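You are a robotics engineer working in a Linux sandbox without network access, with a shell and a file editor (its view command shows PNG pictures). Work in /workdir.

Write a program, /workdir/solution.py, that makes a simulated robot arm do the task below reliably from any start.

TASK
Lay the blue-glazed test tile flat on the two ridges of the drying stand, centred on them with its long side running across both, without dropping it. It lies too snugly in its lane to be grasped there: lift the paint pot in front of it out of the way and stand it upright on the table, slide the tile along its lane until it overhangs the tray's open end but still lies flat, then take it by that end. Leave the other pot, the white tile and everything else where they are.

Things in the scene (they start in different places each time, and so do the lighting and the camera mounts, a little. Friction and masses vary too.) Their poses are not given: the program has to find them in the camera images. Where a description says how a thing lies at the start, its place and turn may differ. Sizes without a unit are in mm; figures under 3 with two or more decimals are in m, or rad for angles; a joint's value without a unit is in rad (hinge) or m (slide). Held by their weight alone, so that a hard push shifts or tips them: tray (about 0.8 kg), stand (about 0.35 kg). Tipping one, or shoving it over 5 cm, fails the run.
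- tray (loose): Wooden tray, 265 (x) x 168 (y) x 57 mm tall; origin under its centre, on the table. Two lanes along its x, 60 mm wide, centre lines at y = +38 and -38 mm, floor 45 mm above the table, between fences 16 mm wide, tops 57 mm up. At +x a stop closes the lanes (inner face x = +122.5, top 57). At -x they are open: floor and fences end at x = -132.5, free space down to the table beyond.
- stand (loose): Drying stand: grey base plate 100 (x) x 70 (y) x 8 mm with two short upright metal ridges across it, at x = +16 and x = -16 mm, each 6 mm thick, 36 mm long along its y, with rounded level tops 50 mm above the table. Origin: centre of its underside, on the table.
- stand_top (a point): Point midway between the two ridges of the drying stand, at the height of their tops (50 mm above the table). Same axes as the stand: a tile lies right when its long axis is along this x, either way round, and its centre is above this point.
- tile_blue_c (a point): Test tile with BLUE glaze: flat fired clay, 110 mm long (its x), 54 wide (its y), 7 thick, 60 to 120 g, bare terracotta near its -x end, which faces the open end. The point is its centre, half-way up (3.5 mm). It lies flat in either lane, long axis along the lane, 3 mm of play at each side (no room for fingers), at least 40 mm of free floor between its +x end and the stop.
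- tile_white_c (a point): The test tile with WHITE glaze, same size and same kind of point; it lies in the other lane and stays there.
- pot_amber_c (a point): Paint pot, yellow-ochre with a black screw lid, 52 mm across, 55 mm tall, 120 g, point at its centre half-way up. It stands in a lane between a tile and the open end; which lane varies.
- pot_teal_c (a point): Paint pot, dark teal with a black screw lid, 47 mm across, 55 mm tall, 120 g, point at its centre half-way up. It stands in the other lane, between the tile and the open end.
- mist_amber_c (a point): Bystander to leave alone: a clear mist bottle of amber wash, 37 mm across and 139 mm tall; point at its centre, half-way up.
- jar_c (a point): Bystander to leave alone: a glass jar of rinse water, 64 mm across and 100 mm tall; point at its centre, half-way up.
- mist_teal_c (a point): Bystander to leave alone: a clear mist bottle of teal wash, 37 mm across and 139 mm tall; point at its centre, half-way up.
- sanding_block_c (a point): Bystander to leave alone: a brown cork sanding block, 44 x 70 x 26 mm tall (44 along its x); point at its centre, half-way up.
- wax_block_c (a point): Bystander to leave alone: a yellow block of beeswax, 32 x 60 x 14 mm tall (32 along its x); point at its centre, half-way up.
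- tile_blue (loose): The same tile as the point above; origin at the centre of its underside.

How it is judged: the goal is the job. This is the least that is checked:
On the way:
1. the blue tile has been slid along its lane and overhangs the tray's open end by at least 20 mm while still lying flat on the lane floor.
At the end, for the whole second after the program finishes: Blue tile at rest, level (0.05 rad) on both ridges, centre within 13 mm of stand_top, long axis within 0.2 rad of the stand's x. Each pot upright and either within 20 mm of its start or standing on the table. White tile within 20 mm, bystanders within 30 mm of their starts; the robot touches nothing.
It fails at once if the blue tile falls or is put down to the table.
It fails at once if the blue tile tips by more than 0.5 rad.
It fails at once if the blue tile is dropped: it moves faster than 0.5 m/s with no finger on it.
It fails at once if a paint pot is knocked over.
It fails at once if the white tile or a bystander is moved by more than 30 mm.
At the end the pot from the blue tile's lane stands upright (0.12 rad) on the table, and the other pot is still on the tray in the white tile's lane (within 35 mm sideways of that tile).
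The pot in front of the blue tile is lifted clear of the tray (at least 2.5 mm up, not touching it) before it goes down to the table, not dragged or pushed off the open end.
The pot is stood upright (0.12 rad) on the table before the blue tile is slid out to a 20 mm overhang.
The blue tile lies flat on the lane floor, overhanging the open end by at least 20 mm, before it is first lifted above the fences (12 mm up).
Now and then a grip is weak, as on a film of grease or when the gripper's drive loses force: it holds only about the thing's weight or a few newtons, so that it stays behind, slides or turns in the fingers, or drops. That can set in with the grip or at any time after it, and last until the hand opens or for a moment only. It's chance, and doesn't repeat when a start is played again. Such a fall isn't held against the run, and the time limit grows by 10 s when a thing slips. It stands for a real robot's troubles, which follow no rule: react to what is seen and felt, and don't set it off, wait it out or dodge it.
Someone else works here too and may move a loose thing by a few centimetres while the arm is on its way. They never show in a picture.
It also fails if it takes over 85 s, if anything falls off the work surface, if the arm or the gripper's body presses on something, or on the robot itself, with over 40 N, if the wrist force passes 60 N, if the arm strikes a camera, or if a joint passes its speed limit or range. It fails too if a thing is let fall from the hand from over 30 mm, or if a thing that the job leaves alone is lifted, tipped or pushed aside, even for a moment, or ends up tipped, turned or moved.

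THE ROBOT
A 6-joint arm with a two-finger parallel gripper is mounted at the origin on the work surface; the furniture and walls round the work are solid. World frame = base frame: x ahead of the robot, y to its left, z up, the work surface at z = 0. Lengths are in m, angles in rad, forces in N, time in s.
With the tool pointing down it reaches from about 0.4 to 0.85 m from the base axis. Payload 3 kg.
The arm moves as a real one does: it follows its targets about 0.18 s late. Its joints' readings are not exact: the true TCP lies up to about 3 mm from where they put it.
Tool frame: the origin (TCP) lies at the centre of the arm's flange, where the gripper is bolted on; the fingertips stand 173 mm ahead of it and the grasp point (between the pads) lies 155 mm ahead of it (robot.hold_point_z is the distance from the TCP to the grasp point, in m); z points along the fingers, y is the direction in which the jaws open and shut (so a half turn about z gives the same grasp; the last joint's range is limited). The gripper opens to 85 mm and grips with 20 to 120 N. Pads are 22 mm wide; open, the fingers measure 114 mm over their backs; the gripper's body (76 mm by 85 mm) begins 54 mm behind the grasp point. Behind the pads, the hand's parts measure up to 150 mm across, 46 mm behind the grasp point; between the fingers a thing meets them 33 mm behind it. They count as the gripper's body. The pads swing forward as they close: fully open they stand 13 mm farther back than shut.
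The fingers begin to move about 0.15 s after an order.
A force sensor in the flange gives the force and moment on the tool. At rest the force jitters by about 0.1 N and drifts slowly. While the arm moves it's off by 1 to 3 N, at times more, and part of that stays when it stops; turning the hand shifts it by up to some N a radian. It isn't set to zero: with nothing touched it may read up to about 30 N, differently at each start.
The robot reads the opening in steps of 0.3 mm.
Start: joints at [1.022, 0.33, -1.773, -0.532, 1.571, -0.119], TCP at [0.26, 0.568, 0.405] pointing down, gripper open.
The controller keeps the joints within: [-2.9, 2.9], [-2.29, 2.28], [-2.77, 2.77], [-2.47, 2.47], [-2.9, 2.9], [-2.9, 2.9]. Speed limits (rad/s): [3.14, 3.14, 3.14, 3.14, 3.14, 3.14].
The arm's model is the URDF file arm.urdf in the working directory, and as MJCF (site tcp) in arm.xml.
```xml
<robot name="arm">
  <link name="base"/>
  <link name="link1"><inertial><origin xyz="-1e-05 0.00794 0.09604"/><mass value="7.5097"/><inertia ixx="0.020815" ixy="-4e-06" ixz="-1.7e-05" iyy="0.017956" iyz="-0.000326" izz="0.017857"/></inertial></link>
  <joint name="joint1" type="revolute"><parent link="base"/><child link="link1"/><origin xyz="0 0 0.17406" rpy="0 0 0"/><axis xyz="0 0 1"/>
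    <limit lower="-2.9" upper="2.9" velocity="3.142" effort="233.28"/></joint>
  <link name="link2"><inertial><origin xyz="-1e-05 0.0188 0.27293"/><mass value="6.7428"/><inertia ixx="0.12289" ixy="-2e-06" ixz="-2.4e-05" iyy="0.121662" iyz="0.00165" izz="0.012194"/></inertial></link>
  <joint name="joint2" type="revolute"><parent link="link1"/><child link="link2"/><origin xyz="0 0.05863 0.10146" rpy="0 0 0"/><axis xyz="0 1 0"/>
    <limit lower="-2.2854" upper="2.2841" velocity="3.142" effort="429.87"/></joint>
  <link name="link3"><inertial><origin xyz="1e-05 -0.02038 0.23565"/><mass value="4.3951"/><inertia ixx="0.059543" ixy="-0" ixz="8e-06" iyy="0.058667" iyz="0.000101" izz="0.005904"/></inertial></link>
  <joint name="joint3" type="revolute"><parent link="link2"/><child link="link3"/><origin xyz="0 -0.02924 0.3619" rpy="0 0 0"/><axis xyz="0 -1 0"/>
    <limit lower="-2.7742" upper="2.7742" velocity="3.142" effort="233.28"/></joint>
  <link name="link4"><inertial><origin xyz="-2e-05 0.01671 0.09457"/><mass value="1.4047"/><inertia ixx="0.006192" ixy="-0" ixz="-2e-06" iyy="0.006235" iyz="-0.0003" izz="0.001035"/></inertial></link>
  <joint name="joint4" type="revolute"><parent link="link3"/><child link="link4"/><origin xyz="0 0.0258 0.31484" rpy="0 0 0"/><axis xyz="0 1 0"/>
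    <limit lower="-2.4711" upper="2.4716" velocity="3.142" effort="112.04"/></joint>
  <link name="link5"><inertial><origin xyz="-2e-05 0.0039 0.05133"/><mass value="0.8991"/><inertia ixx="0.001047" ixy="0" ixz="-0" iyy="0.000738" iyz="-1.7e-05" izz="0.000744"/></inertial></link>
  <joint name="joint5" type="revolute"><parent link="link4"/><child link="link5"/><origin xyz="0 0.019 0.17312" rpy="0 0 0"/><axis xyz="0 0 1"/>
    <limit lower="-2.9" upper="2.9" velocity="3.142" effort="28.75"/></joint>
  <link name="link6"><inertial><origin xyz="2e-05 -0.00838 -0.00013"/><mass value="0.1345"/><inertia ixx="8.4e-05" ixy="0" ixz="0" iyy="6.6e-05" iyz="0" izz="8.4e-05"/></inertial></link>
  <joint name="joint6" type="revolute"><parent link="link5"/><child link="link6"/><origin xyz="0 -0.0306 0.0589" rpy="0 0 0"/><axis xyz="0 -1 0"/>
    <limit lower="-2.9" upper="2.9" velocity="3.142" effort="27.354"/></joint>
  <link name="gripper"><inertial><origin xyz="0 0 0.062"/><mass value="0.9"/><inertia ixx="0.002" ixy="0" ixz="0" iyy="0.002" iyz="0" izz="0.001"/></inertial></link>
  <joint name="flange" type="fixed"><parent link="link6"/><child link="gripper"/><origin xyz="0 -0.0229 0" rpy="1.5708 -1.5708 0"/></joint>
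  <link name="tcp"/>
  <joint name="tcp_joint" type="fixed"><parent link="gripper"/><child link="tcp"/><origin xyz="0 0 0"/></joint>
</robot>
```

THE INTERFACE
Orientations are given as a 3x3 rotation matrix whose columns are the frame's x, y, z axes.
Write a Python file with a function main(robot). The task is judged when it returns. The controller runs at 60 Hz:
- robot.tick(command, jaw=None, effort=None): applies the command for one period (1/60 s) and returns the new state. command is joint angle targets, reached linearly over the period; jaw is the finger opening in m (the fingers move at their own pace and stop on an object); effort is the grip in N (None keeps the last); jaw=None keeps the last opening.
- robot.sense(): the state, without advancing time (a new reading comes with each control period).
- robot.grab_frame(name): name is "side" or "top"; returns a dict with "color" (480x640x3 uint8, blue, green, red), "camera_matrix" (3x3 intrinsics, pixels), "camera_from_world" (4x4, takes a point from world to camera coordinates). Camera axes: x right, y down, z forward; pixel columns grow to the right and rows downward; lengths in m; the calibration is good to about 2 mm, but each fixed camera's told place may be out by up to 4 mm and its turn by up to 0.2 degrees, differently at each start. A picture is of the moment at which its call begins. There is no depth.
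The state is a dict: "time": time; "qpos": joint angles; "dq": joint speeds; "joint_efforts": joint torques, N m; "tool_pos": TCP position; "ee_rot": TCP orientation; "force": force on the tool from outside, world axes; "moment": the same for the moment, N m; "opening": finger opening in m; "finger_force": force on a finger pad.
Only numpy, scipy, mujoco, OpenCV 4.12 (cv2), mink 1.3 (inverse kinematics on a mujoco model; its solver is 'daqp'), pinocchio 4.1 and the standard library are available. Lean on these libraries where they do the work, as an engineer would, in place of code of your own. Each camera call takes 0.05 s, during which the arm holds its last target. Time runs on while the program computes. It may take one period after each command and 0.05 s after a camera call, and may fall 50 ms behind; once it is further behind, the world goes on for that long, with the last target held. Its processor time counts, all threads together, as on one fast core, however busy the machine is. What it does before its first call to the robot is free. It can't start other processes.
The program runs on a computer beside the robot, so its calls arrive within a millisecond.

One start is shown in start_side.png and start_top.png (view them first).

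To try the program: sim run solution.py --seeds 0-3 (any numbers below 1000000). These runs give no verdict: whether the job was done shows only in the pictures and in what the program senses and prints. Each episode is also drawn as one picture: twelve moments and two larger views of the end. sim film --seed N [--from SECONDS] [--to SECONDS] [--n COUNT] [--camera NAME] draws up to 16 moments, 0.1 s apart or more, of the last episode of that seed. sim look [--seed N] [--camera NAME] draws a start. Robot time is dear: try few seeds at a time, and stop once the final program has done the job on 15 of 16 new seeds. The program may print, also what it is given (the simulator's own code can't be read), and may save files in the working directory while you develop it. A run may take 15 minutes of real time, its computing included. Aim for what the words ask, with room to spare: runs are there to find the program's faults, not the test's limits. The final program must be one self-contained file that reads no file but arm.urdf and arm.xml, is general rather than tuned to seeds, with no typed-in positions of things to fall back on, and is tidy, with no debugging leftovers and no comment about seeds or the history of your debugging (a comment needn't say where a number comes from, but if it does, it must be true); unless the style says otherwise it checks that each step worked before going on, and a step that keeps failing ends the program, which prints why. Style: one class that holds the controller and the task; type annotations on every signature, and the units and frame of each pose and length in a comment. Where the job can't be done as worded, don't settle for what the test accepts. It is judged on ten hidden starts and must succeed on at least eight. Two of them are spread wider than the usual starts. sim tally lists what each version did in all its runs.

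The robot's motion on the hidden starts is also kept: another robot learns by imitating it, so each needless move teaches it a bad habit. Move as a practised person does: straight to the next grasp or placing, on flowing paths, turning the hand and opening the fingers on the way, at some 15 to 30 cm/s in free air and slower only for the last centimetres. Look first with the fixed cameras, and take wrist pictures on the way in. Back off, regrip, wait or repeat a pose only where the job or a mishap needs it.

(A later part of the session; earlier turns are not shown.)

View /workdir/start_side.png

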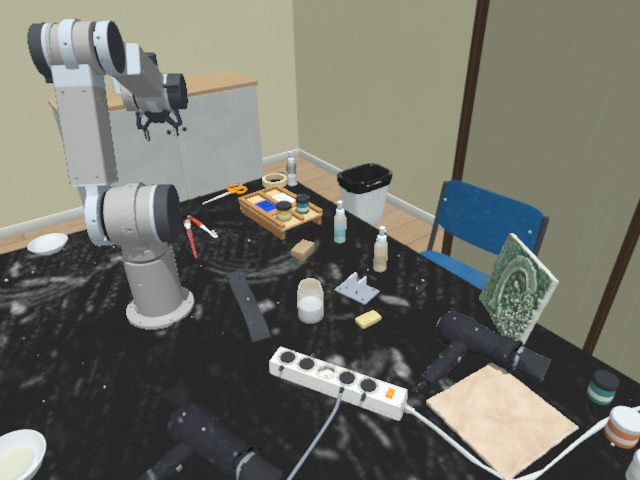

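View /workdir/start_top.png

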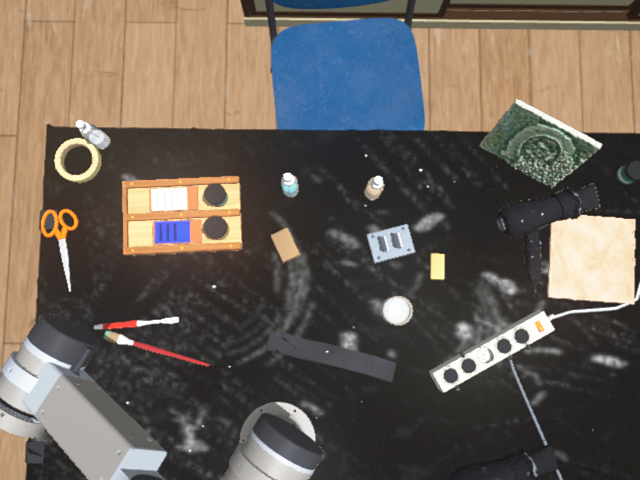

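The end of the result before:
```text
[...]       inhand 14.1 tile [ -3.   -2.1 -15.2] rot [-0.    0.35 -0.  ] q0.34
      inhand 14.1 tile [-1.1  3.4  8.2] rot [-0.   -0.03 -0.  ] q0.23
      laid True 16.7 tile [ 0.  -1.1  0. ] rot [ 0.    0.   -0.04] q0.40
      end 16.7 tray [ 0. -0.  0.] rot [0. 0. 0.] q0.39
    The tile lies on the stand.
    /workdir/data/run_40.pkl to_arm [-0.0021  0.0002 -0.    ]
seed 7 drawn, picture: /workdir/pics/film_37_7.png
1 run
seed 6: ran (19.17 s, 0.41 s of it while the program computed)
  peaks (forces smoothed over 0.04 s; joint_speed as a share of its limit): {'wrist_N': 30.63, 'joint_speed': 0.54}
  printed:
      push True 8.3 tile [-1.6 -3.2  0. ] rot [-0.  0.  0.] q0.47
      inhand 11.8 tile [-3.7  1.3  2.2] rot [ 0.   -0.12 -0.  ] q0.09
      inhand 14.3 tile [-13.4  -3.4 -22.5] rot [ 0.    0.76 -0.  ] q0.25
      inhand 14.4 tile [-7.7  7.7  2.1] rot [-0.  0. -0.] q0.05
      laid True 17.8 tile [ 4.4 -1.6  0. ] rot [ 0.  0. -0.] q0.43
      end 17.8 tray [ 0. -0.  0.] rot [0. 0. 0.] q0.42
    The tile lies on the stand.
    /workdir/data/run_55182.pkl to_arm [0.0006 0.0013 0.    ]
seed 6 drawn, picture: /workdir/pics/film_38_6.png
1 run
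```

```bash
cd /workdir; sim run dev/log.py --seeds 100-107 | grep -v -e drawn -e printed -e 'lies on'
```

```bash
cd /workdir; sed -n 1,440p solution.py
```

```bash
cd /workdir; sed -n '441,$p' solution.py; awk 'length>120{print FILENAME": "FNR}' solution.py
```

```text
seed 100: ran (17.46 s, 0.42 s of it while the program computed)
  peaks (forces smoothed over 0.04 s; joint_speed as a share of its limit): {'wrist_N': 11.37, 'joint_speed': 0.69}
      push True 8.8 tile [-5.  -4.2  0. ] rot [ 0.   -0.   -0.03] q0.43
      inhand 12.2 tile [-1.5  0.1 -2.7] rot [0.   0.01 0.  ] q0.42
      inhand 14.0 tile [ 3.3 -4.5 -3.7] rot [ 0. -0.  0.] q0.35
      laid True 16.1 tile [ 1.1 -2.3  0. ] rot [ 0.    0.   -0.07] q0.43
      end 16.1 tray [ 0.5 -0.   0. ] rot [ 0.  0. -0.] q0.40
    /workdir/data/run_50528.pkl to_arm [-0.0002  0.0058  0.    ]
seed 101: ran (16.96 s, 0.42 s of it while the program computed)
  peaks (forces smoothed over 0.04 s; joint_speed as a share of its limit): {'wrist_N': 16.18, 'joint_speed': 0.54}
      push True 8.7 tile [ 0.5 -2.7  0. ] rot [ 0. -0.  0.] q0.43
      inhand 12.1 tile [ 2.3  1.3 -2.5] rot [-0.  0. -0.] q0.32
      inhand 13.6 tile [ 0.1 -2.1 -3.4] rot [-0.    0.03 -0.  ] q0.42
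      laid True 15.6 tile [ 0.  -1.1  0. ] rot [ 0.    0.   -0.06] q0.42
      end 15.6 tray [ 0. -0.  0.] rot [ 0.  0. -0.] q0.46
    /workdir/data/run_91319.pkl to_arm [-0.0006 -0.0002 -0.    ]
seed 102: ran (17.37 s, 0.44 s of it while the program computed)
  peaks (forces smoothed over 0.04 s; joint_speed as a share of its limit): {'wrist_N': 15.0, 'joint_speed': 0.54}
      push True 8.5 tile [ 2.9 -3.7  0. ] rot [-0. -0. -0.] q0.42
      inhand 11.9 tile [-1.1 -1.6 -1.3] rot [-0.    0.04 -0.  ] q0.38
      inhand 14.0 tile [-0.3 -4.5 -2.5] rot [0.   0.02 0.  ] q0.43
      laid True 16.0 tile [-2.1 -5.   0. ] rot [0. 0. 0.] q0.43
      end 16.0 tray [ 0. -0.  0.] rot [0. 0. 0.] q0.34
    /workdir/data/run_18341.pkl to_arm [-0.0008 -0.0027 -0.    ]
seed 103: ran (17.53 s, 0.43 s of it while the program computed)
  peaks (forces smoothed over 0.04 s; joint_speed as a share of its limit): {'wrist_N': 11.39, 'joint_speed': 0.55}
      push True 9.1 tile [ 9.4 -0.5  0. ] rot [0.   0.   0.02] q0.38
      inhand 12.5 tile [ 0.6  1.1 -2.6] rot [ 0. -0.  0.] q0.40
      inhand 14.1 tile [ 0.  -1.  -1.9] rot [ 0.    0.03 -0.  ] q0.43
      laid True 16.1 tile [-1.6 -1.1  0. ] rot [0. 0. 0.] q0.42
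      end 16.2 tray [ 0. -0.  0.] rot [ 0.  0. -0.] q0.43
    /workdir/data/run_9621.pkl to_arm [-0.0004 -0.0077 -0.    ]
seed 104: ran (17.02 s, 0.42 s of it while the program computed)
  peaks (forces smoothed over 0.04 s; joint_speed as a share of its limit): {'wrist_N': 26.02, 'joint_speed': 0.53}
      push True 8.8 tile [-2.1 -3.2  0. ] rot [ 0. -0. -0.] q0.47
      inhand 12.2 tile [-0.9  2.6  1.2] rot [ 0.   -0.01  0.  ] q0.43
      inhand 13.6 tile [ 2.5 -2.1 -2. ] rot [-0.    0.01 -0.  ] q0.40
      laid True 15.6 tile [ 2.7 -1.1  0. ] rot [ 0.    0.   -0.08] q0.42
      end 15.6 tray [ 0. -0.  0.] rot [ 0.  0. -0.] q0.44
    /workdir/data/run_94815.pkl to_arm [0.0011 0.0016 0.    ]
seed 105: ran (17.16 s, 0.42 s of it while the program computed)
  peaks (forces smoothed over 0.04 s; joint_speed as a share of its limit): {'wrist_N': 19.72, 'joint_speed': 0.55}
      push True 8.4 tile [ 6.1 -1.6  0. ] rot [ 0.   -0.    0.01] q0.43
      inhand 11.8 tile [-1.5  0.5 -1. ] rot [-0.    0.05 -0.  ] q0.32
      inhand 13.8 tile [ 0.8 -1.1 -1.5] rot [ 0.    0.02 -0.  ] q0.40
      laid True 15.8 tile [-1.6 -3.9  0. ] rot [0.   0.   0.06] q0.41
      end 15.8 tray [ 0.  -0.5  0. ] rot [0. 0. 0.] q0.37
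    /workdir/data/run_92256.pkl to_arm [ 0.0004 -0.0064  0.    ]
seed 106: ran (18.35 s, 0.43 s of it while the program computed)
  peaks (forces smoothed over 0.04 s; joint_speed as a share of its limit): {'wrist_N': 17.58, 'joint_speed': 0.52}
      push True 9.7 tile [-3.4 -2.2 -0. ] rot [-0.    0.    0.01] q0.39
      inhand 13.0 tile [2.4 2.9 2. ] rot [-0.   -0.08 -0.  ] q0.37
      inhand 14.9 tile [ 0.7 -1.6 -1.2] rot [ 0.    0.05 -0.  ] q0.41
      laid True 17.0 tile [ 2.1 -1.1  0. ] rot [ 0.    0.   -0.06] q0.38
      end 17.0 tray [-0.5  0.5  0. ] rot [ 0.  0. -0.] q0.38
    /workdir/data/run_39897.pkl to_arm [0.0002 0.0033 0.    ]
seed 107: ran (18.25 s, 0.43 s of it while the program computed)
  peaks (forces smoothed over 0.04 s; joint_speed as a share of its limit): {'wrist_N': 21.74, 'joint_speed': 0.55}
      push True 9.8 tile [-1.1 -0.6 -0. ] rot [-0. -0. -0.] q0.41
      inhand 13.3 tile [ 0.6  1.9 -2.3] rot [ 0.   -0.01  0.  ] q0.39
      inhand 14.8 tile [ 2.1 -1.6 -2.7] rot [0.   0.02 0.  ] q0.42
      laid True 16.9 tile [ 1.1 -1.1  0. ] rot [ 0.    0.   -0.06] q0.44
      end 16.9 tray [ 0. -0.  0.] rot [0. 0. 0.] q0.39
    /workdir/data/run_46193.pkl to_arm [-0.003  0.003  0.   ]
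8 run
```

```text
"""Move the paint pot aside, slide the blue tile out of its lane and lay it on the drying stand.

Units are m, rad, N and s. A pose is a 4x4 transform into the world (base) frame unless noted.
The hand frame sits at the grasp point, z up the fingers, y along the jaws' travel.
A hand target is the vector (x, y, z, heading, pitch) of that frame, in the world frame.
"""
from collections import deque
from typing import Any, Callable

import cv2
import mink
import mujoco
import numpy as np
from scipy.spatial.transform import Rotation

Array = np.ndarray
View = dict[str, Any]

PERIOD = 1 / 60  # s
ATTEMPTS = 5
FREE_SPEED = 0.21  # m/s, mean speed of a stroke in free air

# Tray frame, m.
TRAY_HALF = (0.1325, 0.084)
LANE_Y = 0.038
STOP_X = 0.1225
FLOOR_Z = 0.045
FENCE_Z = 0.057
# Tile frame (origin at the centre of its underside), m.
TILE_HALF = (0.055, 0.027)
TILE_THICKNESS = 0.007
GLAZE_X = (-0.029, 0.053)
GLAZE_HALF_WIDTH = 0.025
# Pot frame (origin at the centre of its underside), m.
POT_RADII = (0.026, 0.0235)
POT_HEIGHT = 0.055
# Stand frame, m.
PLATE_HALF = (0.05, 0.035)
PLATE_Z = 0.008
RIDGE_X, RIDGE_Z = 0.016, 0.05
BOTTLE_HEIGHT = 0.139  # m, the tallest bystander

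# Hand frame, m.
TIP_DROP = 0.0175  # shut fingertips below the grasp point
TIP_HALF = 0.0065  # half the thickness of the shut fingertips
JAW_OPEN = 0.085

POT_GRIP_Z = 0.040  # m, grasp point above the pot's underside
TILE_GRIP_X = -0.037  # m, tile frame: grasp point on the overhanging end
TILE_GRIP_Z = 0.005  # m, tile frame: grasp point's height
PUSH_Z = (0.0047, 0.0032)  # m, fingertips above the lane floor as the push starts (the arm dips then) and ends
OVERHANG = 0.040  # m beyond the tray's open end, aimed for
LEAST_OVERHANG = 0.034  # m, leaves room for the pads
HOVER_Z = 0.125  # m, world: grasp point's height with the fingertips above the pots
CARRY_Z = BOTTLE_HEIGHT + 0.045  # m, world: the same above every bystander
POT_EFFORT, TILE_EFFORT = 25.0, 60.0  # N
CELL = 0.004  # m, spacing of the grid over the table
SEEN = 0.15  # least mean edge contrast at which a thing counts as seen

# Weights on (blue, green, red) that make each material brighter than what surrounds it.
WOOD = np.array([-0.4, 0, 1]) / 100
GLAZE = np.array([1, 0, -1]) / 150
CLAY = np.array([0, -1, 1]) / 60
LIGHT = np.array([1, 1, 1]) / 300
LABEL = np.array([1, 0, 0]) / 100


class TileJob:
    """Arm controller, camera measurements and the steps of the task."""

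    def __init__(self, robot: Any) -> None:
        self.robot = robot
        self.model = mujoco.MjModel.from_xml_path("arm.xml")
        self.skeleton = mujoco.MjData(self.model)
        self.ik = mink.Configuration(self.model)
        self.ik_task = mink.FrameTask("tcp", "site", position_cost=1.0, orientation_cost=0.5)
        self.ik_limits = [mink.ConfigurationLimit(self.model)]
        self.edges = self.edge_models()
        # World x, y (m) of a grid over the arm's reach, and the free room (m) round each place.
        self.places = np.dstack(np.meshgrid(np.arange(0.1, 0.9, CELL), np.arange(-0.72, 0.72, CELL)))
        self.room = np.zeros(self.places.shape[:2], np.float32)

        self.state = robot.sense()
        self.ik.update(self.state["qpos"])
        hand = self.hand()
        self.goal = np.r_[hand[:3, 3], self.yaw(hand), 0.0]  # hand target once all strokes end
        self.strokes: list[tuple[float, float, Array]] = []  # start, duration, hand displacement
        self.clock = 0.0  # s, time along the strokes
        self.clock_synced = self.state["time"]
        self.jaw, self.effort = JAW_OPEN, POT_EFFORT
        self.grip_width = 0.0  # m, opening on the thing last gripped
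        self.forces: deque[Array] = deque([self.state["force"]], maxlen=18)  # world axes

        self.seen: dict[str, Array] = {}  # poses as the top camera places them
        self.side_offset: dict[str, Array] = {}  # pixels, side picture against the top camera
        self.to_arm = np.zeros(3)  # m, world axes: add to a seen place to reach it with the arm
        self.pot = ""  # edge model of the pot in the blue tile's lane
        self.lane = 0.0  # m, tray frame: y of the blue tile's lane
        self.held = np.eye(4)  # tile's pose in the hand frame
        self.feel_floor = False  # whether the next push is to find the lane floor by touch

    # ---------------------------------------------------------------- geometry

    @staticmethod
    def pose(x: float, y: float, z: float, yaw: float = 0.0, pitch: float = 0.0) -> Array:
        """Transform from a place (m) and a turn (rad) about z, then about the new y."""
        pose = np.eye(4)
        pose[:3, :3] = Rotation.from_euler("ZY", [yaw, pitch]).as_matrix()
        pose[:3, 3] = x, y, z
        return pose

    @staticmethod
    def yaw(pose: Array) -> float:
        """Turn of a pose about the vertical (rad), read from its y axis."""
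        return float(np.arctan2(-pose[0, 1], pose[1, 1]))

    @staticmethod
    def pitch(pose: Array) -> float:
        """Turn of a pose about its level y axis (rad); positive where its x axis slopes down."""
        return float(np.arctan2(-pose[2, 0], pose[2, 2]))

    @staticmethod
    def nearest_heading(heading: float, near: float) -> float:
        """The heading (rad), give or take half turns, that is closest to `near`."""
        return near + (heading - near + np.pi / 2) % np.pi - np.pi / 2

    def in_tray(self, pose: Array) -> Array:
        """Origin of a seen pose in the tray frame (m)."""
        return np.linalg.solve(self.seen["tray"], pose[:, 3])[:3]

    def in_lane(self, x: float) -> Array:
        """Pose on the floor of the blue tile's lane, on its centre line at `x` (m, tray frame)."""
        return self.seen["tray"] @ self.pose(x, self.lane, FLOOR_Z)

    def lies_in_lane(self, thing: str) -> bool:
        """Whether a thing was last seen on the floor of the blue tile's lane."""
        x, y, z = self.in_tray(self.seen[thing])
        return abs(x) < TRAY_HALF[0] and abs(y - self.lane) < 0.008 and abs(z - FLOOR_Z) < 0.008

    def overhang(self) -> float:
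        """How far the tile's end stands out beyond the tray's open end (m)."""
        return TILE_HALF[0] - TRAY_HALF[0] - self.in_tray(self.seen["tile"])[0]

    def reach(self, thing: str, x: float, y: float, z: float) -> Array:
        """World point (m) to which the arm goes for a point in a thing's frame (m)."""
        return (self.seen[thing] @ [x, y, z, 1])[:3] + self.to_arm

    # ---------------------------------------------------------------- motion

    def hand(self) -> Array:
        """Measured pose of the hand frame."""
        pose = np.eye(4)
        pose[:3, :3] = self.state["ee_rot"] * [1, -1, -1]
        pose[:3, 3] = self.state["tool_pos"] + self.state["ee_rot"][:, 2] * self.robot.hold_point_z
        return pose

    def to_go(self) -> Array:
        """Hand displacement that the running strokes have yet to make."""
        rest = np.zeros(5)
        for start, duration, displacement in self.strokes:
            phase = np.clip((self.clock - start) / duration, 0, 1)
            rest += displacement * (1 + np.cos(np.pi * phase)) / 2
        return rest

    def step(self) -> None:
        """Advance the running strokes by one control period."""
        now = self.robot.sense()["time"]
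        self.clock += PERIOD + min(now - self.clock_synced, 3 * PERIOD)
        self.strokes = [s for s in self.strokes if s[0] + s[1] > self.clock]
        tcp = self.pose(*(self.goal - self.to_go())) @ np.diag([1, -1, -1, 1])
        tcp[:3, 3] -= tcp[:3, 2] * self.robot.hold_point_z
        self.ik_task.set_target(mink.SE3.from_matrix(tcp))
        for _ in range(2):
            speed = mink.solve_ik(self.ik, [self.ik_task], PERIOD, "daqp", 1e-6, limits=self.ik_limits)
            self.ik.integrate_inplace(speed, PERIOD)
        self.state = self.robot.tick(self.ik.q, jaw=self.jaw, effort=self.effort)
        self.clock_synced = self.state["time"]
        self.forces.append(self.state["force"])

    def wait(self, done: Callable[[], bool], timeout: float) -> bool:
        """Keep moving until `done` holds or `timeout` (s) has passed; tell whether it holds."""
        end = self.state["time"] + timeout
        while not done():
            if self.state["time"] >= end:
                return False
            self.step()
        return True

    def stroke(self, place: Array, heading: float | None = None, pitch: float | None = None,
               speed: float = FREE_SPEED) -> None:
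        """Add a smooth straight stroke to a world place (m), at a mean `speed` (m/s).

        It is laid over the strokes still running, which rounds the corner between them.
        """
        target = np.r_[place, self.goal[3] if heading is None else heading,
                       self.goal[4] if pitch is None else pitch]
        change = target - self.goal
        length, turn = np.linalg.norm(change[:3]), np.abs(change[3:]).max()
        duration = max(length / speed, 1.8 * np.sqrt(length), turn / 1.3, 0.15)
        self.strokes.append((self.clock, duration, change))
        self.goal = target

    def go(self, place: Array, heading: float | None = None, pitch: float | None = None, speed: float = FREE_SPEED,
           lead: float = 0.0, alarm: Callable[[], bool] = lambda: False) -> bool:
        """Make a stroke and return while it still has `lead` (m) to go; on `alarm` halt and return False."""
        self.stroke(place, heading, pitch, speed)
        self.wait(lambda: alarm() or np.linalg.norm(self.to_go()[:3]) <= lead, 10.0)
        if alarm():
            self.halt()
            return False
        return True

    def over(self, place: Array, z: float) -> Array:
        """The world point (m) at height `z` (m) over a place."""
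        return np.r_[place[:2], z]

    def arrived(self, within: float) -> bool:
        """Whether the strokes are over and the hand is `within` (m) of their end."""
        return not self.strokes and np.linalg.norm(self.hand()[:3, 3] - self.goal[:3]) < within

    def halt(self) -> None:
        """Drop the running strokes; the lagging arm comes to rest at the present target."""
        self.goal -= self.to_go()
        self.strokes = []

    def recoil(self, back_off: float) -> None:
        """Stop pressing down: aim `back_off` (m) above where the hand is."""
        self.halt()
        self.goal[2] = self.hand()[2, 3] + back_off

    def felt(self) -> Array:
        """Recent change of the force on the tool (N, world axes), free of the sensor's offset."""
        history = np.array(self.forces)
        return history[-2:].mean(axis=0) - history[:4].mean(axis=0)

    def bumped(self) -> bool:
        """Whether the hand has just come down hard on something."""
        return self.felt()[2] > 7

    def descend(self, place: Array, within: float, speed: float = FREE_SPEED) -> bool:
        """Lower the empty hand to `within` (m) of a world place (m); if it meets something, back off and say False."""
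        self.stroke(place, speed=speed)
        self.wait(lambda: self.bumped() or self.arrived(within), 6.0)
        if not self.bumped():
            return True
        self.recoil(0.005)
        self.go(self.goal[:3] + [0, 0, 0.03])
        return False

    def touch_down(self, place: Array, slow: float, back_off: float = 0.0, pace: float = 0.014,
                   alarm: Callable[[], bool] = lambda: False) -> bool:
        """Lower the hand to about a world place (m) until it meets something, and tell whether it did.

        The last `slow` (m) go at a mean `pace` (m/s); it then aims `back_off` (m) above the contact.
        """
        def touching() -> bool:
            return self.bumped() or (self.felt()[2] > 3 and self.hand()[2, 3] < place[2] + slow)

        if self.goal[2] > place[2] + slow:
            self.stroke(place + [0, 0, slow])
            self.wait(lambda: alarm() or touching() or abs(self.to_go()[2]) < 0.004, 3.0)
        if not (alarm() or touching()):
            self.stroke(place - [0, 0, 0.004], speed=pace)
            self.wait(lambda: alarm() or touching() or self.arrived(0.001), 3.0)
        self.recoil(back_off)
        return touching()

    def grip(self, effort: float, width: float) -> bool:
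        """Close the fingers with `effort` (N); tell whether they stop on a thing about `width` (m) wide."""
        self.jaw, self.effort = 0.0, effort
        self.wait(lambda: self.state["finger_force"] > 0.8 * effort or self.state["opening"] < width - 0.01
                  or self.felt()[2] > 20, 0.9)
        if self.felt()[2] > 20:  # the pads swing down as they close
            self.recoil(0.004)
        self.step()
        self.grip_width = self.state["opening"]
        return abs(self.grip_width - width) < 0.009

    def dropped(self) -> bool:
        """Whether the fingers have closed past the thing they held."""
        return self.state["opening"] < self.grip_width - 0.006

    def slipping(self) -> bool:
        """Whether the grip has lost its force or its thing."""
        return self.dropped() or self.state["finger_force"] < 0.6 * self.effort

    def release(self) -> None:
        """Open the fingers clear of what they hold."""
        clear = min(max(self.state["opening"], self.grip_width) + 0.006, JAW_OPEN - 0.003)
        self.jaw = JAW_OPEN
        self.wait(lambda: self.state["opening"] > clear, 1.0)

    def lift_off(self, z: float, height: float, speed: float = FREE_SPEED) -> bool:
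        """Start lifting to the world height `z` (m); tell whether the grip holds for the first `height` (m)."""
        checked_at = self.goal[2] + height
        self.stroke(self.over(self.goal, z), speed=speed)
        return self.wait(lambda: self.slipping() or self.hand()[2, 3] > checked_at, 2.0) and not self.slipping()

    def put_back(self, place: Array) -> None:
        """Return a slipping thing to the world place (m) where it was gripped, and let go."""
        self.recoil(0.0)
        if not self.dropped():
            self.touch_down(place + [0, 0, 0.003], 0.03, pace=0.05, alarm=self.dropped)
        self.release()

    # ---------------------------------------------------------------- vision

    @staticmethod
    def edge_models() -> dict[str, Array]:
        """Points on each thing's visible edges, in its own frame (m), one row each.

        A row holds x, y, the edge's height when it faces away from the camera and when it faces it,
        the outward direction and the colour weights. The first height is NaN for marks on a flank.
        """
        def line(a: tuple, b: tuple, heights: tuple, colour: Array, gap: float = 0.006) -> Array:
            along = np.subtract(b, a)
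            length = np.linalg.norm(along)
            count = round(length / gap)
            points = a + np.outer((np.arange(count) + 0.5) / count, along)
            shared = np.r_[heights, along[1] / length, -along[0] / length, 0, colour]
            return np.c_[points, np.tile(shared, (count, 1))]

        def box(xs: tuple, y: float, heights: tuple, colour: Array, gap: float = 0.006) -> list[Array]:
            corners = [(xs[0], -y), (xs[1], -y), (xs[1], y), (xs[0], y)]
            return [line(corners[i], corners[(i + 1) % 4], heights, colour, gap) for i in range(4)]

        def ring(radius: float, heights: tuple, upward: float, colour: Array) -> Array:
            angles = np.linspace(0, 2 * np.pi, 28, endpoint=False)
            radial = np.c_[np.cos(angles), np.sin(angles)]
            return np.c_[radius * radial, np.tile(heights, (28, 1)), radial, np.tile(np.r_[upward, colour], (28, 1))]

        x, y = TRAY_HALF
        models = {
            "tray": box((-x, x), y, (FENCE_Z, FENCE_Z), WOOD, 0.012)[:3]
            + box((-x, x), y - 0.004, (np.nan, 0), WOOD, 0.012)[0:3:2]
            + [line((-x, 0.066), (-x, -0.066), (FLOOR_Z, FLOOR_Z - 0.006), WOOD)],
            "tile": box(GLAZE_X, GLAZE_HALF_WIDTH, (TILE_THICKNESS, TILE_THICKNESS), GLAZE, 0.004)
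            + [line((-TILE_HALF[0], 0.025), (-TILE_HALF[0], -0.025), (TILE_THICKNESS, 0), CLAY)],
            "tile back": box((-TILE_HALF[0], TILE_HALF[0]), TILE_HALF[1], (0, TILE_THICKNESS), CLAY),
            "stand": box((-PLATE_HALF[0], PLATE_HALF[0]), PLATE_HALF[1], (PLATE_Z, 0), LIGHT),
        }
        for name, radius in zip(("wide pot", "slim pot"), POT_RADII):
            label = [ring(radius, (np.nan, 0.025), 10, LABEL), ring(radius, (np.nan, 0.009), -10, LABEL)]
            models[name] = label + [ring(radius, (POT_HEIGHT, 0.045), 0, -LIGHT)]
            models[name + " on table"] = label + [ring(radius, (POT_HEIGHT, POT_HEIGHT), 0, 3 * LIGHT)]
        return {name: np.vstack(rows) for name, rows in models.items()}

    @staticmethod
    def project(view: View, points: Array) -> Array:
        """Pixels of world points (m)."""
        rays = points @ view["projection"][:, :3].T + view["projection"][:, 3]
        return rays[..., :2] / rays[..., 2:]

    def look(self, name: str) -> View:
        """Take a picture, with a fourth channel that is 1 where the arm does not hide the scene."""
        self.state = self.robot.sense()
        frame = self.robot.grab_frame(name)
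        camera = frame["camera_from_world"]
        view = {"name": name, "color": frame["color"], "hand": self.hand(),
                "projection": frame["camera_matrix"] @ camera[:3], "eye": -camera[:3, :3].T @ camera[:3, 3]}

        self.skeleton.qpos[:] = self.state["qpos"]
        mujoco.mj_kinematics(self.model, self.skeleton)
        joints = self.skeleton.xpos[1:]
        limbs = list(zip(joints[:-1], joints[1:], (0.08, 0.08, 0.07, 0.045, 0.045, 0.045)))  # ends, radius (m)
        limbs.append((joints[3], joints[3], 0.09))
        half = self.state["opening"] / 2
        parts = [((0, 0, 0.15), (0, 0, 0.095), 0.042)]  # the same in the hand frame
        for sign in (-1, 1):
            parts.append(((0, sign * 0.048, 0.07), (0, sign * (half + 0.018), 0.04), 0.019))
            parts.append(((0, sign * 0.013, 0.09), (0, sign * (half + 0.008), 0.045), 0.019))
            parts.append(((0, sign * (half + 0.008), 0.04), (0, sign * (half + 0.004), -0.005), 0.011))
        limbs += [((view["hand"] @ [*a, 1])[:3], (view["hand"] @ [*b, 1])[:3], radius) for a, b, radius in parts]
        clear = np.ones(frame["color"].shape[:2], np.uint8)
        for a, b, radius in limbs:
            depth = min((camera @ [*end, 1])[2] for end in (a, b))
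            ends = self.project(view, np.array([a, b])).round().astype(int)
            cv2.line(clear, ends[0], ends[1], 0, round(2 * radius * frame["camera_matrix"][0, 0] / depth))
        view["image"] = cv2.GaussianBlur(np.dstack([frame["color"], clear]).astype(np.float32), (5, 5), 0.7)
        self.step()
        return view

    def riding(self, view: View) -> View:
        """The same picture with the hand frame in place of the world, to measure what moves with the hand."""
        hand = view["hand"].copy()
        hand[:3, 3] -= self.to_arm
        return view | {"projection": view["projection"] @ hand, "eye": (view["eye"] - hand[:3, 3]) @ hand[:3, :3]}

    def look_both(self) -> list[View]:
        """Take a picture with each camera."""
        return [self.look("top"), self.look("side")]

    def contrast(self, view: View, thing: str, pose: Array, shifts: Array, width: float) -> Array:
        """Summed edge contrast and count of unhidden edge points, for each world shift (m) of a pose."""
        turn, origin = pose[:3, :3], pose[:3, 3]
        eye = (view["eye"] - origin) @ turn
        glaze_hidden = thing == "tile" and eye[2] < 0.12 * np.linalg.norm(eye)
        rows = self.edges["tile back" if glaze_hidden else thing]
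        facing = np.sum((eye[:2] - rows[:, :2]) * rows[:, 4:6], axis=1) > 0
        used = np.isfinite(rows[:, 2]) | (facing & (view["name"] == "side"))
        points = np.c_[rows[:, :2], np.where(facing, rows[:, 3], rows[:, 2])][used] @ turn.T + origin
        rows = rows[used]
        across = self.project(view, points + 1e-4 * rows[:, 4:7] @ turn.T) - self.project(view, points)
        across *= width / np.linalg.norm(across, axis=1, keepdims=True)
        pixels = self.project(view, points + shifts[:, None])
        if view["name"] == "side":
            pixels += self.side_offset.get(thing, 0)
        inner, outer = (cv2.remap(view["image"], np.float32(pixels + sign * across), None, cv2.INTER_LINEAR)
                        for sign in (-1, 1))
        ceiling = 0.7 if thing == "tile" else np.inf  # keeps stripes and shadows on the glaze from counting
        jump = np.subtract(*(np.minimum(np.einsum("mnc,nc->mn", side[..., :3], np.float32(rows[:, 7:])), ceiling)
                             for side in (inner, outer)))
        unhidden = inner[..., 3] * outer[..., 3]
        return np.array([np.sum(unhidden * jump / (1 + np.abs(jump)), axis=1), unhidden.sum(axis=1)])

    def match(self, views: list[View], thing: str, guess: Array, span: tuple[float, float, float],
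              turn: float = 0.0, axis: int = 2, pivot_x: float = 0.0) -> tuple[Array, float]:
        """Best fitting pose of a thing and its mean edge contrast (at most 1).

        The search covers `span` (m) along the guess's axes, and `turn` (rad) about one of them
        through the point at `pivot_x` (m) in the thing's frame.
        """
        radius = np.linalg.norm(self.edges[thing][:, :2] - [pivot_x, 0], axis=1).max()
        best, span = guess, np.array(span)
        for stride, width in ((0.005, 1.5), (0.0016, 1.0), (0.0005, 1.0)):  # m, pixels
            ticks = [np.arange(-(s // stride), s // stride + 1) * stride for s in (*span, turn * radius)]
            shifts = np.stack(np.meshgrid(*ticks[:3]), axis=-1).reshape(-1, 3) @ guess[:3, :3].T
            trials = []
            for angle in ticks[3] / radius:
                pose = best.copy()
                pose[:3, :3] = best[:3, :3] @ Rotation.from_rotvec(np.eye(3)[axis] * angle).as_matrix()
                pose[:3, 3] += pivot_x * (best[:3, 0] - pose[:3, 0])
                total, count = sum(self.contrast(view, thing, pose, shifts, width) for view in views)
                merit = total - 0.1 * count  # an edge in plain view that shows no contrast counts against a pose
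                index = merit.argmax()
                pose[:3, 3] += shifts[index]
                trials.append((merit[index], total[index] / max(count[index], 20), pose))
            if len(trials) * len(shifts) > 500:
                self.step()
            _, quality, best = max(trials, key=lambda trial: trial[0])
```

```text
            span, turn = np.minimum(span, stride), min(turn, stride / radius)
        return best, float(quality)

    def plan_view(self, view: View, z: float) -> Array:
        """The picture laid out over `self.places` on the plane at world height `z` (m)."""
        pixels = self.project(view, np.dstack([self.places, np.full(self.places.shape[:2], z)]))
        return cv2.remap(view["image"], np.float32(pixels), None, cv2.INTER_LINEAR)

    def map_room(self, top: View) -> Array:
        """For each of `self.places`, the distance (m) to the table's edge or the nearest thing other than the tray."""
        image, tray = self.plan_view(top, 0.0), self.seen["tray"]
        taken = (image[..., :3].max(axis=-1) > 150) | (np.ptp(image[..., :3], axis=-1) > 40) | (image[..., 3] < 0.5)
        for z in (0.0, FENCE_Z, FLOOR_Z + POT_HEIGHT):
            at_height = self.places + (top["eye"][:2] - self.places) * z / top["eye"][2]
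            taken &= (np.abs((at_height - tray[:2, 3]) @ tray[:2, :2]) - TRAY_HALF).max(axis=-1) > 0.005
        taken = cv2.morphologyEx(np.uint8(taken), cv2.MORPH_OPEN, np.ones((2, 2)))
        return cv2.distanceTransform(1 - taken, cv2.DIST_L2, 5) * CELL

    def room_at(self, places: Array) -> Array:
        """Free room (m) round each of a 2-D array of world x, y (m)."""
        return cv2.remap(self.room, np.float32((places - self.places[0, 0]) / CELL), None, cv2.INTER_LINEAR)

    def patches(self, view: View, z: float, half: tuple[float, float], colour: Array, count: int) -> list[Array]:
        """Poses on the table's plane of the likeliest rectangles of a colour and half size (m) at height `z` (m)."""
        image, places = self.plan_view(view, z), self.places
        shade = image[..., :3] @ np.float32(colour)
        offsets = places[:41, :41] - places[20, 20]
        angles, responses = np.arange(12) * np.pi / 12, []
        for angle in angles:
            outside = (np.abs(offsets @ self.pose(0, 0, 0, angle)[:2, :2]) - half).max(axis=-1)
            patch, border = outside < 0, (outside >= 0) & (outside < 0.015)
            responses.append(cv2.filter2D(shade, -1, np.float32(patch / patch.sum() - border / border.sum())))
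        response, found = np.max(responses, axis=0) * image[..., 3], []
        for _ in range(count):
            cell = np.unravel_index(response.argmax(), response.shape)
            found.append(self.pose(*places[cell], 0, angles[np.argmax([r[cell] for r in responses])]))
            response[np.linalg.norm(places - places[cell], axis=-1) < 0.06] = -np.inf
        return found

    def find_tile(self, top: View, z: float) -> tuple[Array, float]:
        """Pose and contrast of the blue tile lying flat anywhere at world height `z` (m)."""
        glaze = self.patches(top, z + TILE_THICKNESS, (np.ptp(GLAZE_X) / 2, GLAZE_HALF_WIDTH), GLAZE, 1)[0]
        guesses = [glaze @ self.pose(0, 0, z, turn) @ self.pose(-np.mean(GLAZE_X), 0, 0) for turn in (0, np.pi)]
        return max((self.match([top], "tile", g, (0.008, 0.008, 0), 0.2) for g in guesses), key=lambda fit: fit[1])

    def survey(self) -> None:
        """Find the tile, the tray, the pot in the tile's lane and the stand."""
        top, side = self.look_both()
        fits = {"tile": self.find_tile(top, FLOOR_Z)}
        tile = fits["tile"][0]
        fits["tray"] = max((self.match([top], "tray", tile @ self.pose(-0.005, y, -FLOOR_Z), (0.032, 0.006, 0), 0.08)
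                            for y in (-LANE_Y, LANE_Y)), key=lambda fit: fit[1])
        self.seen["tray"] = fits["tray"][0]
        self.lane = float(np.copysign(LANE_Y, self.in_tray(tile)[1]))
        pots = {name: self.match([top], name, self.in_lane(-0.08), (0.04, 0.008, 0)) for name in ("wide pot", "slim pot")}
        self.pot = max(pots, key=lambda name: pots[name][1])
        fits[self.pot] = pots[self.pot]
        fits["stand"] = max((self.match([top], "stand", g, (0.008, 0.008, 0), 0.2)
                             for g in self.patches(top, PLATE_Z, PLATE_HALF, LABEL, 3)), key=lambda fit: fit[1])
        for thing, (pose, quality) in fits.items():
            if quality < SEEN:
                raise RuntimeError(f"cannot find the {thing}")
            self.seen[thing] = pose
        for thing in ("tray", "tile", self.pot, "stand"):
            pose, span = self.seen[thing], 0.025 if thing in ("tray", "stand") else 0.008
            self.side_offset[thing] = self.side_offset.get("tray", np.zeros(2))
            fitted, _ = self.match([side], thing, pose, (span, span, 0))
            pixels = self.project(side, np.array([pose[:3, 3], fitted[:3, 3]]))
            self.side_offset[thing] = self.side_offset[thing] + pixels[1] - pixels[0]
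            if thing == "tray":
                # Across its line of sight the side camera is nearly as good as the top one: meet it part way.
                across = np.cross(pose[:3, 3] - side["eye"], [0, 0, 1])
                self.to_arm = 0.4 * across * (across @ (fitted[:3, 3] - pose[:3, 3])) / (across @ across)
        self.side_offset[self.pot + " on table"] = self.side_offset[self.pot]
        self.room = self.map_room(top)

    def track(self, views: list[View], thing: str, span: tuple[float, float, float], turn: float = 0.0) -> bool:
        """Search round a thing's last pose (see `match`); if it fits clearly better elsewhere, adopt that and say so."""
        _, staying = self.match(views, thing, self.seen[thing], (0.0035, 0.0035, 0))
        pose, quality = self.match(views, thing, self.seen[thing], span, turn)
        moved = quality > max(SEEN, 1.15 * staying)
        if moved:
            self.seen[thing] = pose
        return moved

    def track_tray(self, contents: list[str]) -> bool:
        """Follow the tray and the things in the blue tile's lane; tell whether any has moved."""
        views, before = self.look_both(), self.seen["tray"]
        moved = self.track(views, "tray", (0.06, 0.06, 0), 0.25)
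        for thing in contents:
            x = np.linalg.solve(before, self.seen[thing])[0, 3]
            self.seen[thing] = self.in_lane(x)
            if self.track(views, thing, (0.05, 0.004, 0)):
                self.seen[thing], moved = self.in_lane(self.in_tray(self.seen[thing])[0]), True
        return moved

    def tile_in_hand(self, views: list[View], slide: float, droop: float) -> tuple[Array, float]:
        """The held tile's pose in the hand frame and its contrast.

        It may have slid by `slide` (m) in the fingers and sunk about the pads by `droop` (rad).
        """
        pivot = self.pose(np.linalg.inv(self.held)[0, 3], 0, 0)
        guess = self.held @ pivot @ self.pose(0, 0, 0, 0, droop / 2) @ np.linalg.inv(pivot)
        return self.match([self.riding(view) for view in views], "tile", guess, (slide, 0.006, slide),
                          droop / 2 + 0.1, axis=1, pivot_x=pivot[0, 3])

    def clear_view(self) -> list[View]:
        """Swing the arm aside from where it has lost something, and take a picture with each camera."""
        self.go(self.over(self.goal, CARRY_Z), lead=0.015)
        swing = -np.copysign(0.7, self.goal[1])
        self.go(self.pose(0, 0, 0, swing)[:3, :3] @ self.goal[:3], self.goal[3] + swing, 0.0)
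        views = self.look_both()
        self.track(views, "tray", (0.06, 0.06, 0), 0.25)
        self.track(views, "stand", (0.06, 0.06, 0), 0.4)
        return views

    def refind_pot(self, lost_at: Array) -> None:
        """Find the pot again, upright in its lane or on the table near the world place `lost_at` (m)."""
        self.go(self.over(self.goal, HOVER_Z + 0.02))
        pose, quality = self.match(self.look_both(), self.pot, self.in_lane(-0.08), (0.05, 0.004, 0))
        if quality < 0.2:
            views = self.clear_view()
            pose, quality = self.match(views, self.pot, self.in_lane(-0.08), (0.05, 0.004, 0))
            if quality < SEEN:
                pose, quality = self.match(views, self.pot + " on table", self.pose(*lost_at[:2], 0), (0.09, 0.09, 0))
        if quality < SEEN:
            raise RuntimeError("the pot slipped from the fingers and is not to be seen upright")
        self.seen[self.pot] = pose

    def refind_tile(self) -> None:
        """Find the tile again wherever it lies, flat or propped up at one end."""
        views = self.clear_view()
        guesses = [self.find_tile(views[0], z)[0] for z in (0.0, 0.025, FLOOR_Z)]
        flat = max((self.match(views, "tile", guess, (0.004, 0.004, 0.011)) for guess in guesses), key=lambda fit: fit[1])
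        leaning = max((self.match(views, "tile", guess, (0.011, 0.006, 0.011), 0.55, axis=1) for guess in guesses),
                      key=lambda fit: fit[1])
        pose, quality = leaning if leaning[1] > 1.15 * flat[1] else flat
        if quality < SEEN:
            raise RuntimeError("the tile slipped from the fingers and is not to be seen glaze up")
        self.seen["tile"] = pose
        if self.lies_in_lane("tile"):
            self.seen["tile"] = self.in_lane(self.in_tray(pose)[0])

    # ---------------------------------------------------------------- task

    def parking_place(self) -> Array:
        """World place (m) on the table beside the tray, near the pot, with room for it and the hand."""
        tray = self.seen["tray"]
        local = (self.places - tray[:2, 3]) @ tray[:2, :2]
        room = np.min([self.room_at(self.places + along * tray[:2, 0]) for along in (-0.045, 0, 0.045)], axis=0)
        radius = np.linalg.norm(self.places, axis=-1)
        free = ((room > 0.04) & (np.abs(local[..., 1]) > TRAY_HALF[1] + 0.058) & (np.abs(local[..., 0]) < TRAY_HALF[0])
                & (radius > 0.34) & (radius < 0.8))
        if not free.any():
            raise RuntimeError("there is no free place for the pot beside the tray")
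        cost = np.linalg.norm(self.places - self.seen[self.pot][:2, 3], axis=-1)
        cost += np.maximum(0.4 - radius, 0) + 3 * np.maximum(0.06 - room, 0)
        return np.r_[self.places[free][cost[free].argmin()], 0] + self.to_arm

    def travel_z(self, least: float) -> float:
        """World height (m) for the next approach: the hand only sinks on its way if it starts high above all."""
        return least if self.goal[2] > CARRY_Z + 0.03 else max(least, self.goal[2])

    def approach(self, target: Callable[[], tuple[Array, float]], moved: Callable[[], bool], lead: float,
                 things: list[str]) -> None:
        """Head for a target (world place in m, heading in rad), looking again `lead` (m) before it.

        Of the two equal headings it takes the one that keeps the last joint mid-range over the `things`.
        """
        near = np.mean([np.arctan2(self.seen[thing][1, 3], self.seen[thing][0, 3]) for thing in things])
        for _ in range(ATTEMPTS):
            place, heading = target()
            self.go(place, self.nearest_heading(heading, near), 0.0, lead=lead)
            if not moved():
                self.wait(lambda: np.linalg.norm(self.to_go()[:3]) < 0.012, 2.0)
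                return
            near, lead = self.goal[3], 0.005
        raise RuntimeError("the target keeps moving")

    def across_lane(self) -> float:
        """Hand heading (rad, world) at which the jaws travel along the lane."""
        return self.yaw(self.seen["tray"]) + np.pi / 2

    def pot_out_of_the_way(self) -> bool:
        """Whether the pot was last seen on the table, clear of where the tile is to be gripped."""
        x, y, z = self.in_tray(self.seen[self.pot])
        return z < FLOOR_Z / 2 and not (abs(y - self.lane) < 0.085 and abs(x + TRAY_HALF[0] + OVERHANG) < 0.06)

    def move_pot(self) -> bool:
        """Lift the pot out of the tile's way and stand it on the table."""
        in_lane, z = self.lies_in_lane(self.pot), self.travel_z(HOVER_Z + 0.02)
        self.approach(lambda: (self.over(self.reach(self.pot, 0, 0, 0), z), self.across_lane()),
                      lambda: in_lane and self.track_tray(["tile", self.pot]), 0.035, [self.pot])
        start, park = self.reach(self.pot, 0, 0, POT_GRIP_Z), self.parking_place()
        if not self.descend(start, 0.014):
            return False
        crosses = self.in_tray(self.pose(*park))[1] * self.lane < 0  # the way leads over the other pot
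        z = FLOOR_Z + POT_GRIP_Z + (POT_HEIGHT + 0.03 if crosses else 0.046)
        if self.grip(POT_EFFORT, sum(POT_RADII)):
            if not self.lift_off(z, z - start[2] - 0.026):
                self.put_back(start)
                return False
            stood = (self.go(self.over(park, z), lead=0.02, alarm=self.dropped)
                     and self.touch_down(park + [0, 0, POT_GRIP_Z], 0.03 if self.slipping() else 0.006, alarm=self.dropped)
                     and self.goal[2] < POT_GRIP_Z + POT_HEIGHT / 2 and not self.dropped())
            if stood:
                self.release()
                self.go(self.over(park, HOVER_Z + (0.01 if crosses else -0.015)), lead=0.03)
                return True
        self.release()
        self.refind_pot(self.goal[:3].copy())
        return self.pot_out_of_the_way()

    def behind_tile(self) -> Array:
        """World place (m) of the grasp point with the shut fingertips on the lane floor behind the tile."""
        rear = self.in_tray(self.seen["tile"])[0] + TILE_HALF[0]
        return self.reach("tray", min(rear + 0.023, (rear + STOP_X) / 2), self.lane, FLOOR_Z + TIP_DROP)

    def enter_lane(self) -> bool:
        """Bring the shut fingertips down behind the tile, just clear of the floor."""
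        self.jaw = 0.0
        z = self.travel_z(HOVER_Z - 0.015)
        self.approach(lambda: (self.over(self.behind_tile(), z), self.across_lane()),
                      lambda: self.track_tray(["tile"]), 0.035, ["tile"])
        floor = self.behind_tile()
        self.wait(lambda: self.state["opening"] < 0.01, 1.0)
        if not self.feel_floor:
            return self.descend(floor + [0, 0, PUSH_Z[0]], 0.004)
        touched = self.touch_down(floor, 0.006, back_off=PUSH_Z[0])
        error = self.goal[2] - PUSH_Z[0] - floor[2]
        if not touched or abs(error) > 0.005:
            return False
        self.to_arm[2] += error
        return self.wait(lambda: self.hand()[2, 3] > self.goal[2] - PUSH_Z[0] / 2, 1.0)

    def push_tile(self) -> bool:
        """Push the tile along its lane until it overhangs."""
        unloaded, reach_x = np.mean(self.forces, axis=0), TIP_HALF + TILE_HALF[0]
        final_x = TILE_HALF[0] - TRAY_HALF[0] - OVERHANG  # m, tray frame: the tile's centre

        def dragging() -> bool:
            return np.linalg.norm(np.median(np.array(self.forces)[-7:], axis=0) - unloaded) > 6

        def end() -> Array:
            return self.reach("tray", final_x + reach_x, self.lane, FLOOR_Z + TIP_DROP + PUSH_Z[1])

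        if not self.go(end(), speed=0.09, lead=min(0.04, (OVERHANG - self.overhang()) / 2), alarm=dragging):
            return False
        # The tile now rests against the fingertips, which ties the cameras to the arm along the lane.
        views = self.look_both()
        hand = views[0]["hand"].copy()
        hand[:3, 3] -= self.to_arm
        x = self.in_tray(hand)[0] - reach_x
        if x < self.in_tray(self.seen["tile"])[0] - 0.015:
            pose, quality = self.match([self.riding(view) for view in views], "tile",
                                       np.linalg.solve(hand, self.in_lane(x)), (0.02, 0.004, 0), 0.06)
            error = self.in_tray(hand @ pose)[0] - x
            self.seen["tile"] = self.in_lane(x)
            if quality < SEEN or abs(error) > 0.014:
                self.halt()
                return False
            self.to_arm -= error * self.seen["tray"][:3, 0]
        self.seen["tile"] = self.in_lane(final_x)
        if not self.go(end(), alarm=dragging):
            return False
        self.wait(lambda: self.arrived(0.003), 0.6)
        self.go(self.over(self.goal[:3] + 0.006 * self.seen["tray"][:3, 0], HOVER_Z), lead=0.04)
        return True

    def free_grip_x(self) -> float:
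        """Where (m, tile frame) to grip a tile that has fallen, with the hand clear of the things round it."""
        tile, xs = self.seen["tile"], TILE_GRIP_X * np.array([0, 0.5, -0.5, 1, -1])
        if tile[2, 3] > FLOOR_Z / 2:
            return 0.0
        hand = np.dstack(np.meshgrid(xs, [-0.06, -0.04, 0.04, 0.06])) @ tile[:2, :2].T + tile[:2, 3]
        room = np.minimum(self.room_at(hand).min(axis=0), 0.03)
        if room.max() < 0.01:
            raise RuntimeError("the tile slipped from the fingers and lies too close to other things to be gripped")
        return float(xs[room.argmax()])

    def take_tile(self) -> bool:
        """Grip the tile across its width, by the overhanging end if it is in its lane, and start to lift it."""
        in_lane = self.lies_in_lane("tile")
        x, z = TILE_GRIP_X if in_lane else self.free_grip_x(), self.travel_z(HOVER_Z)
        self.jaw = JAW_OPEN
        self.approach(lambda: (self.over(self.reach("tile", x, 0, 0), z), self.yaw(self.seen["tile"])),
                      lambda: in_lane and self.track_tray(["tile"]), 0.025, ["tile", "stand"])
        start = self.reach("tile", x, 0, TILE_GRIP_Z)
        start[2] = max(start[2], TIP_DROP - 0.001 + self.to_arm[2])
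        if in_lane and self.overhang() < LEAST_OVERHANG:
            return False
        if not self.descend(start, 0.008, FREE_SPEED if in_lane else 0.05):
            return False
        self.held = np.linalg.solve(self.pose(*(start - self.to_arm), self.goal[3]), self.seen["tile"])
        if self.grip(TILE_EFFORT, 2 * TILE_HALF[1]) and self.lift_off(start[2] + 0.05, 0.023, speed=0.075):
            pose, quality = self.tile_in_hand([self.look("side")], 0.002, 0.3)
            if not self.slipping() and (quality < SEEN or self.pitch(pose) - self.pitch(self.held) < 0.18):
                return True
        self.put_back(start)
        if not in_lane or self.grip_width < TILE_HALF[1]:
            self.refind_tile()
        return False

    def on_ridges(self, heading: float) -> Array:
        """Seen pose of a tile centred on the ridges, turned the way round that is nearest to `heading` (rad)."""
        stand = self.seen["stand"]
        return self.pose(*stand[:2, 3], RIDGE_Z, self.nearest_heading(self.yaw(stand), heading))

    def laying_target(self, droop: float = 0.0) -> Array:
        """Hand target that rests the held tile on the far ridge, sloping down by `droop` (rad) from the fingers."""
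        tile = (self.on_ridges(self.yaw(self.pose(*self.goal) @ self.held))
                @ self.pose(RIDGE_X, 0, 0, 0, droop) @ self.pose(-RIDGE_X, 0, 0))
        hand = tile @ np.linalg.inv(self.held)
        heading = self.goal[3] + (self.yaw(hand) - self.goal[3] + np.pi) % (2 * np.pi) - np.pi
        return np.r_[hand[:3, 3] + self.to_arm, heading, self.pitch(hand)]

    def carry_tile(self) -> bool:
        """Carry the held tile over the bystanders to above the stand; tell whether it is still held."""
        target = self.laying_target()
        return (self.go(self.over(self.goal, CARRY_Z), lead=0.045, alarm=self.dropped)
                and self.go(self.over(target, CARRY_Z), *target[3:], lead=0.035, alarm=self.dropped))

    def lay_tile(self) -> bool:
        """Lower the tile onto the ridges, allowing for a moved stand and for a tile that has sunk in the fingers."""
        views = self.look_both()
        pose, quality = self.tile_in_hand(views, 0.011, 1.5)
        sunk = (self.pitch(pose) - self.pitch(self.held) > 0.15
                and quality > max(SEEN, 1.15 * self.tile_in_hand(views, 0.011, 0.0)[1]))
        for _ in range(ATTEMPTS):
            if not self.track(views, "stand", (0.06, 0.06, 0), 0.4):
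                break
            target = self.laying_target()
            self.go(self.over(target, CARRY_Z), target[3], lead=0.005)
            views = self.look_both()
        if sunk:
            return self.lay_sunk_tile(pose)
        target = self.laying_target()
        self.wait(lambda: np.linalg.norm(self.to_go()[:3]) < 0.015, 2.0)
        self.touch_down(target[:3], 0.02 if self.slipping() else 0.005, alarm=self.dropped)
        return not self.dropped()

    def lay_sunk_tile(self, held: Array) -> bool:
        """Lay down a tile that has sunk about the pads to the pose `held` in the hand frame.

        A firm grip is tilted to level it; what slope is left is taken out by rolling it over the far ridge.
        """
        slope = max(self.pitch(held) - (0.0 if self.slipping() else 0.6), 0.0)
        pivot = self.pose(np.linalg.inv(self.held)[0, 3], 0, 0)
        self.held = held
        first = self.laying_target(slope)
        self.go(self.over(first, CARRY_Z), first[3], first[4], lead=0.005, alarm=self.dropped)
        self.touch_down(first[:3] + [0, 0, 0.004 if slope else 0.0], 0.015, alarm=self.dropped)
        self.effort = 20.0 if slope else self.effort
        for left in np.linspace(slope, 0, int(np.ceil(slope / 0.2)) + 1)[1:]:
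            self.held = held @ pivot @ self.pose(0, 0, 0, 0, left - slope) @ np.linalg.inv(pivot)
            self.go(self.laying_target(left)[:3], lead=0.003 if left else 0.0)
        self.wait(lambda: self.arrived(0.002), 0.5)
        return not self.dropped()

    def tile_laid(self, views: list[View]) -> bool:
        """Whether the tile is seen lying centred on the ridges."""
        wanted = self.on_ridges(self.yaw(self.seen["tile"]))
        pose, quality = self.match(views, "tile", wanted, (0.025, 0.025, 0), 0.25)
        error = np.linalg.solve(wanted, pose)
        return quality > SEEN and np.linalg.norm(error[:2, 3]) < 0.01 and abs(self.yaw(error)) < 0.15

    def move_tile(self) -> bool:
        """Take the tile from where it lies to the stand."""
        if self.lies_in_lane("tile") and self.overhang() < LEAST_OVERHANG:
            if not (self.enter_lane() and self.push_tile()):
                self.feel_floor = True
                return False
        if not self.take_tile():
            return False
        laid = self.carry_tile() and self.lay_tile()
        self.seen["tile"] = self.pose(*self.goal) @ self.held
        self.release()
        if laid:
            self.go(self.over(self.goal, HOVER_Z + 0.02), pitch=0.0)
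            if self.tile_laid(self.look_both()):
                return True
        self.refind_tile()
        return self.tile_laid(self.look_both())

    def repeat(self, action: Callable[[], bool], failure: str) -> None:
        """Try an action until it works, lifting the hand clear between tries."""
        for _ in range(ATTEMPTS):
            if action():
                return
            print(f"{self.state['time']:.1f} s: {failure}")
            self.go(self.over(self.goal, max(self.goal[2], HOVER_Z)), lead=0.01)
        raise RuntimeError(f"{failure} in {ATTEMPTS} tries")

    def run(self) -> None:
        """Do the job, or print why it had to stop."""
        try:
            self.survey()
            self.repeat(self.move_pot, "the pot was not moved to the table")
            self.repeat(self.move_tile, "the tile was not laid on the stand")
        except RuntimeError as reason:
            print(f"Stopped: {reason}.")
        else:
            print("The tile lies on the stand.")


def main(robot: Any) -> None:
    TileJob(robot).run()
solution.py: 495
solution.py: 518
solution.py: 574
solution.py: 644
```

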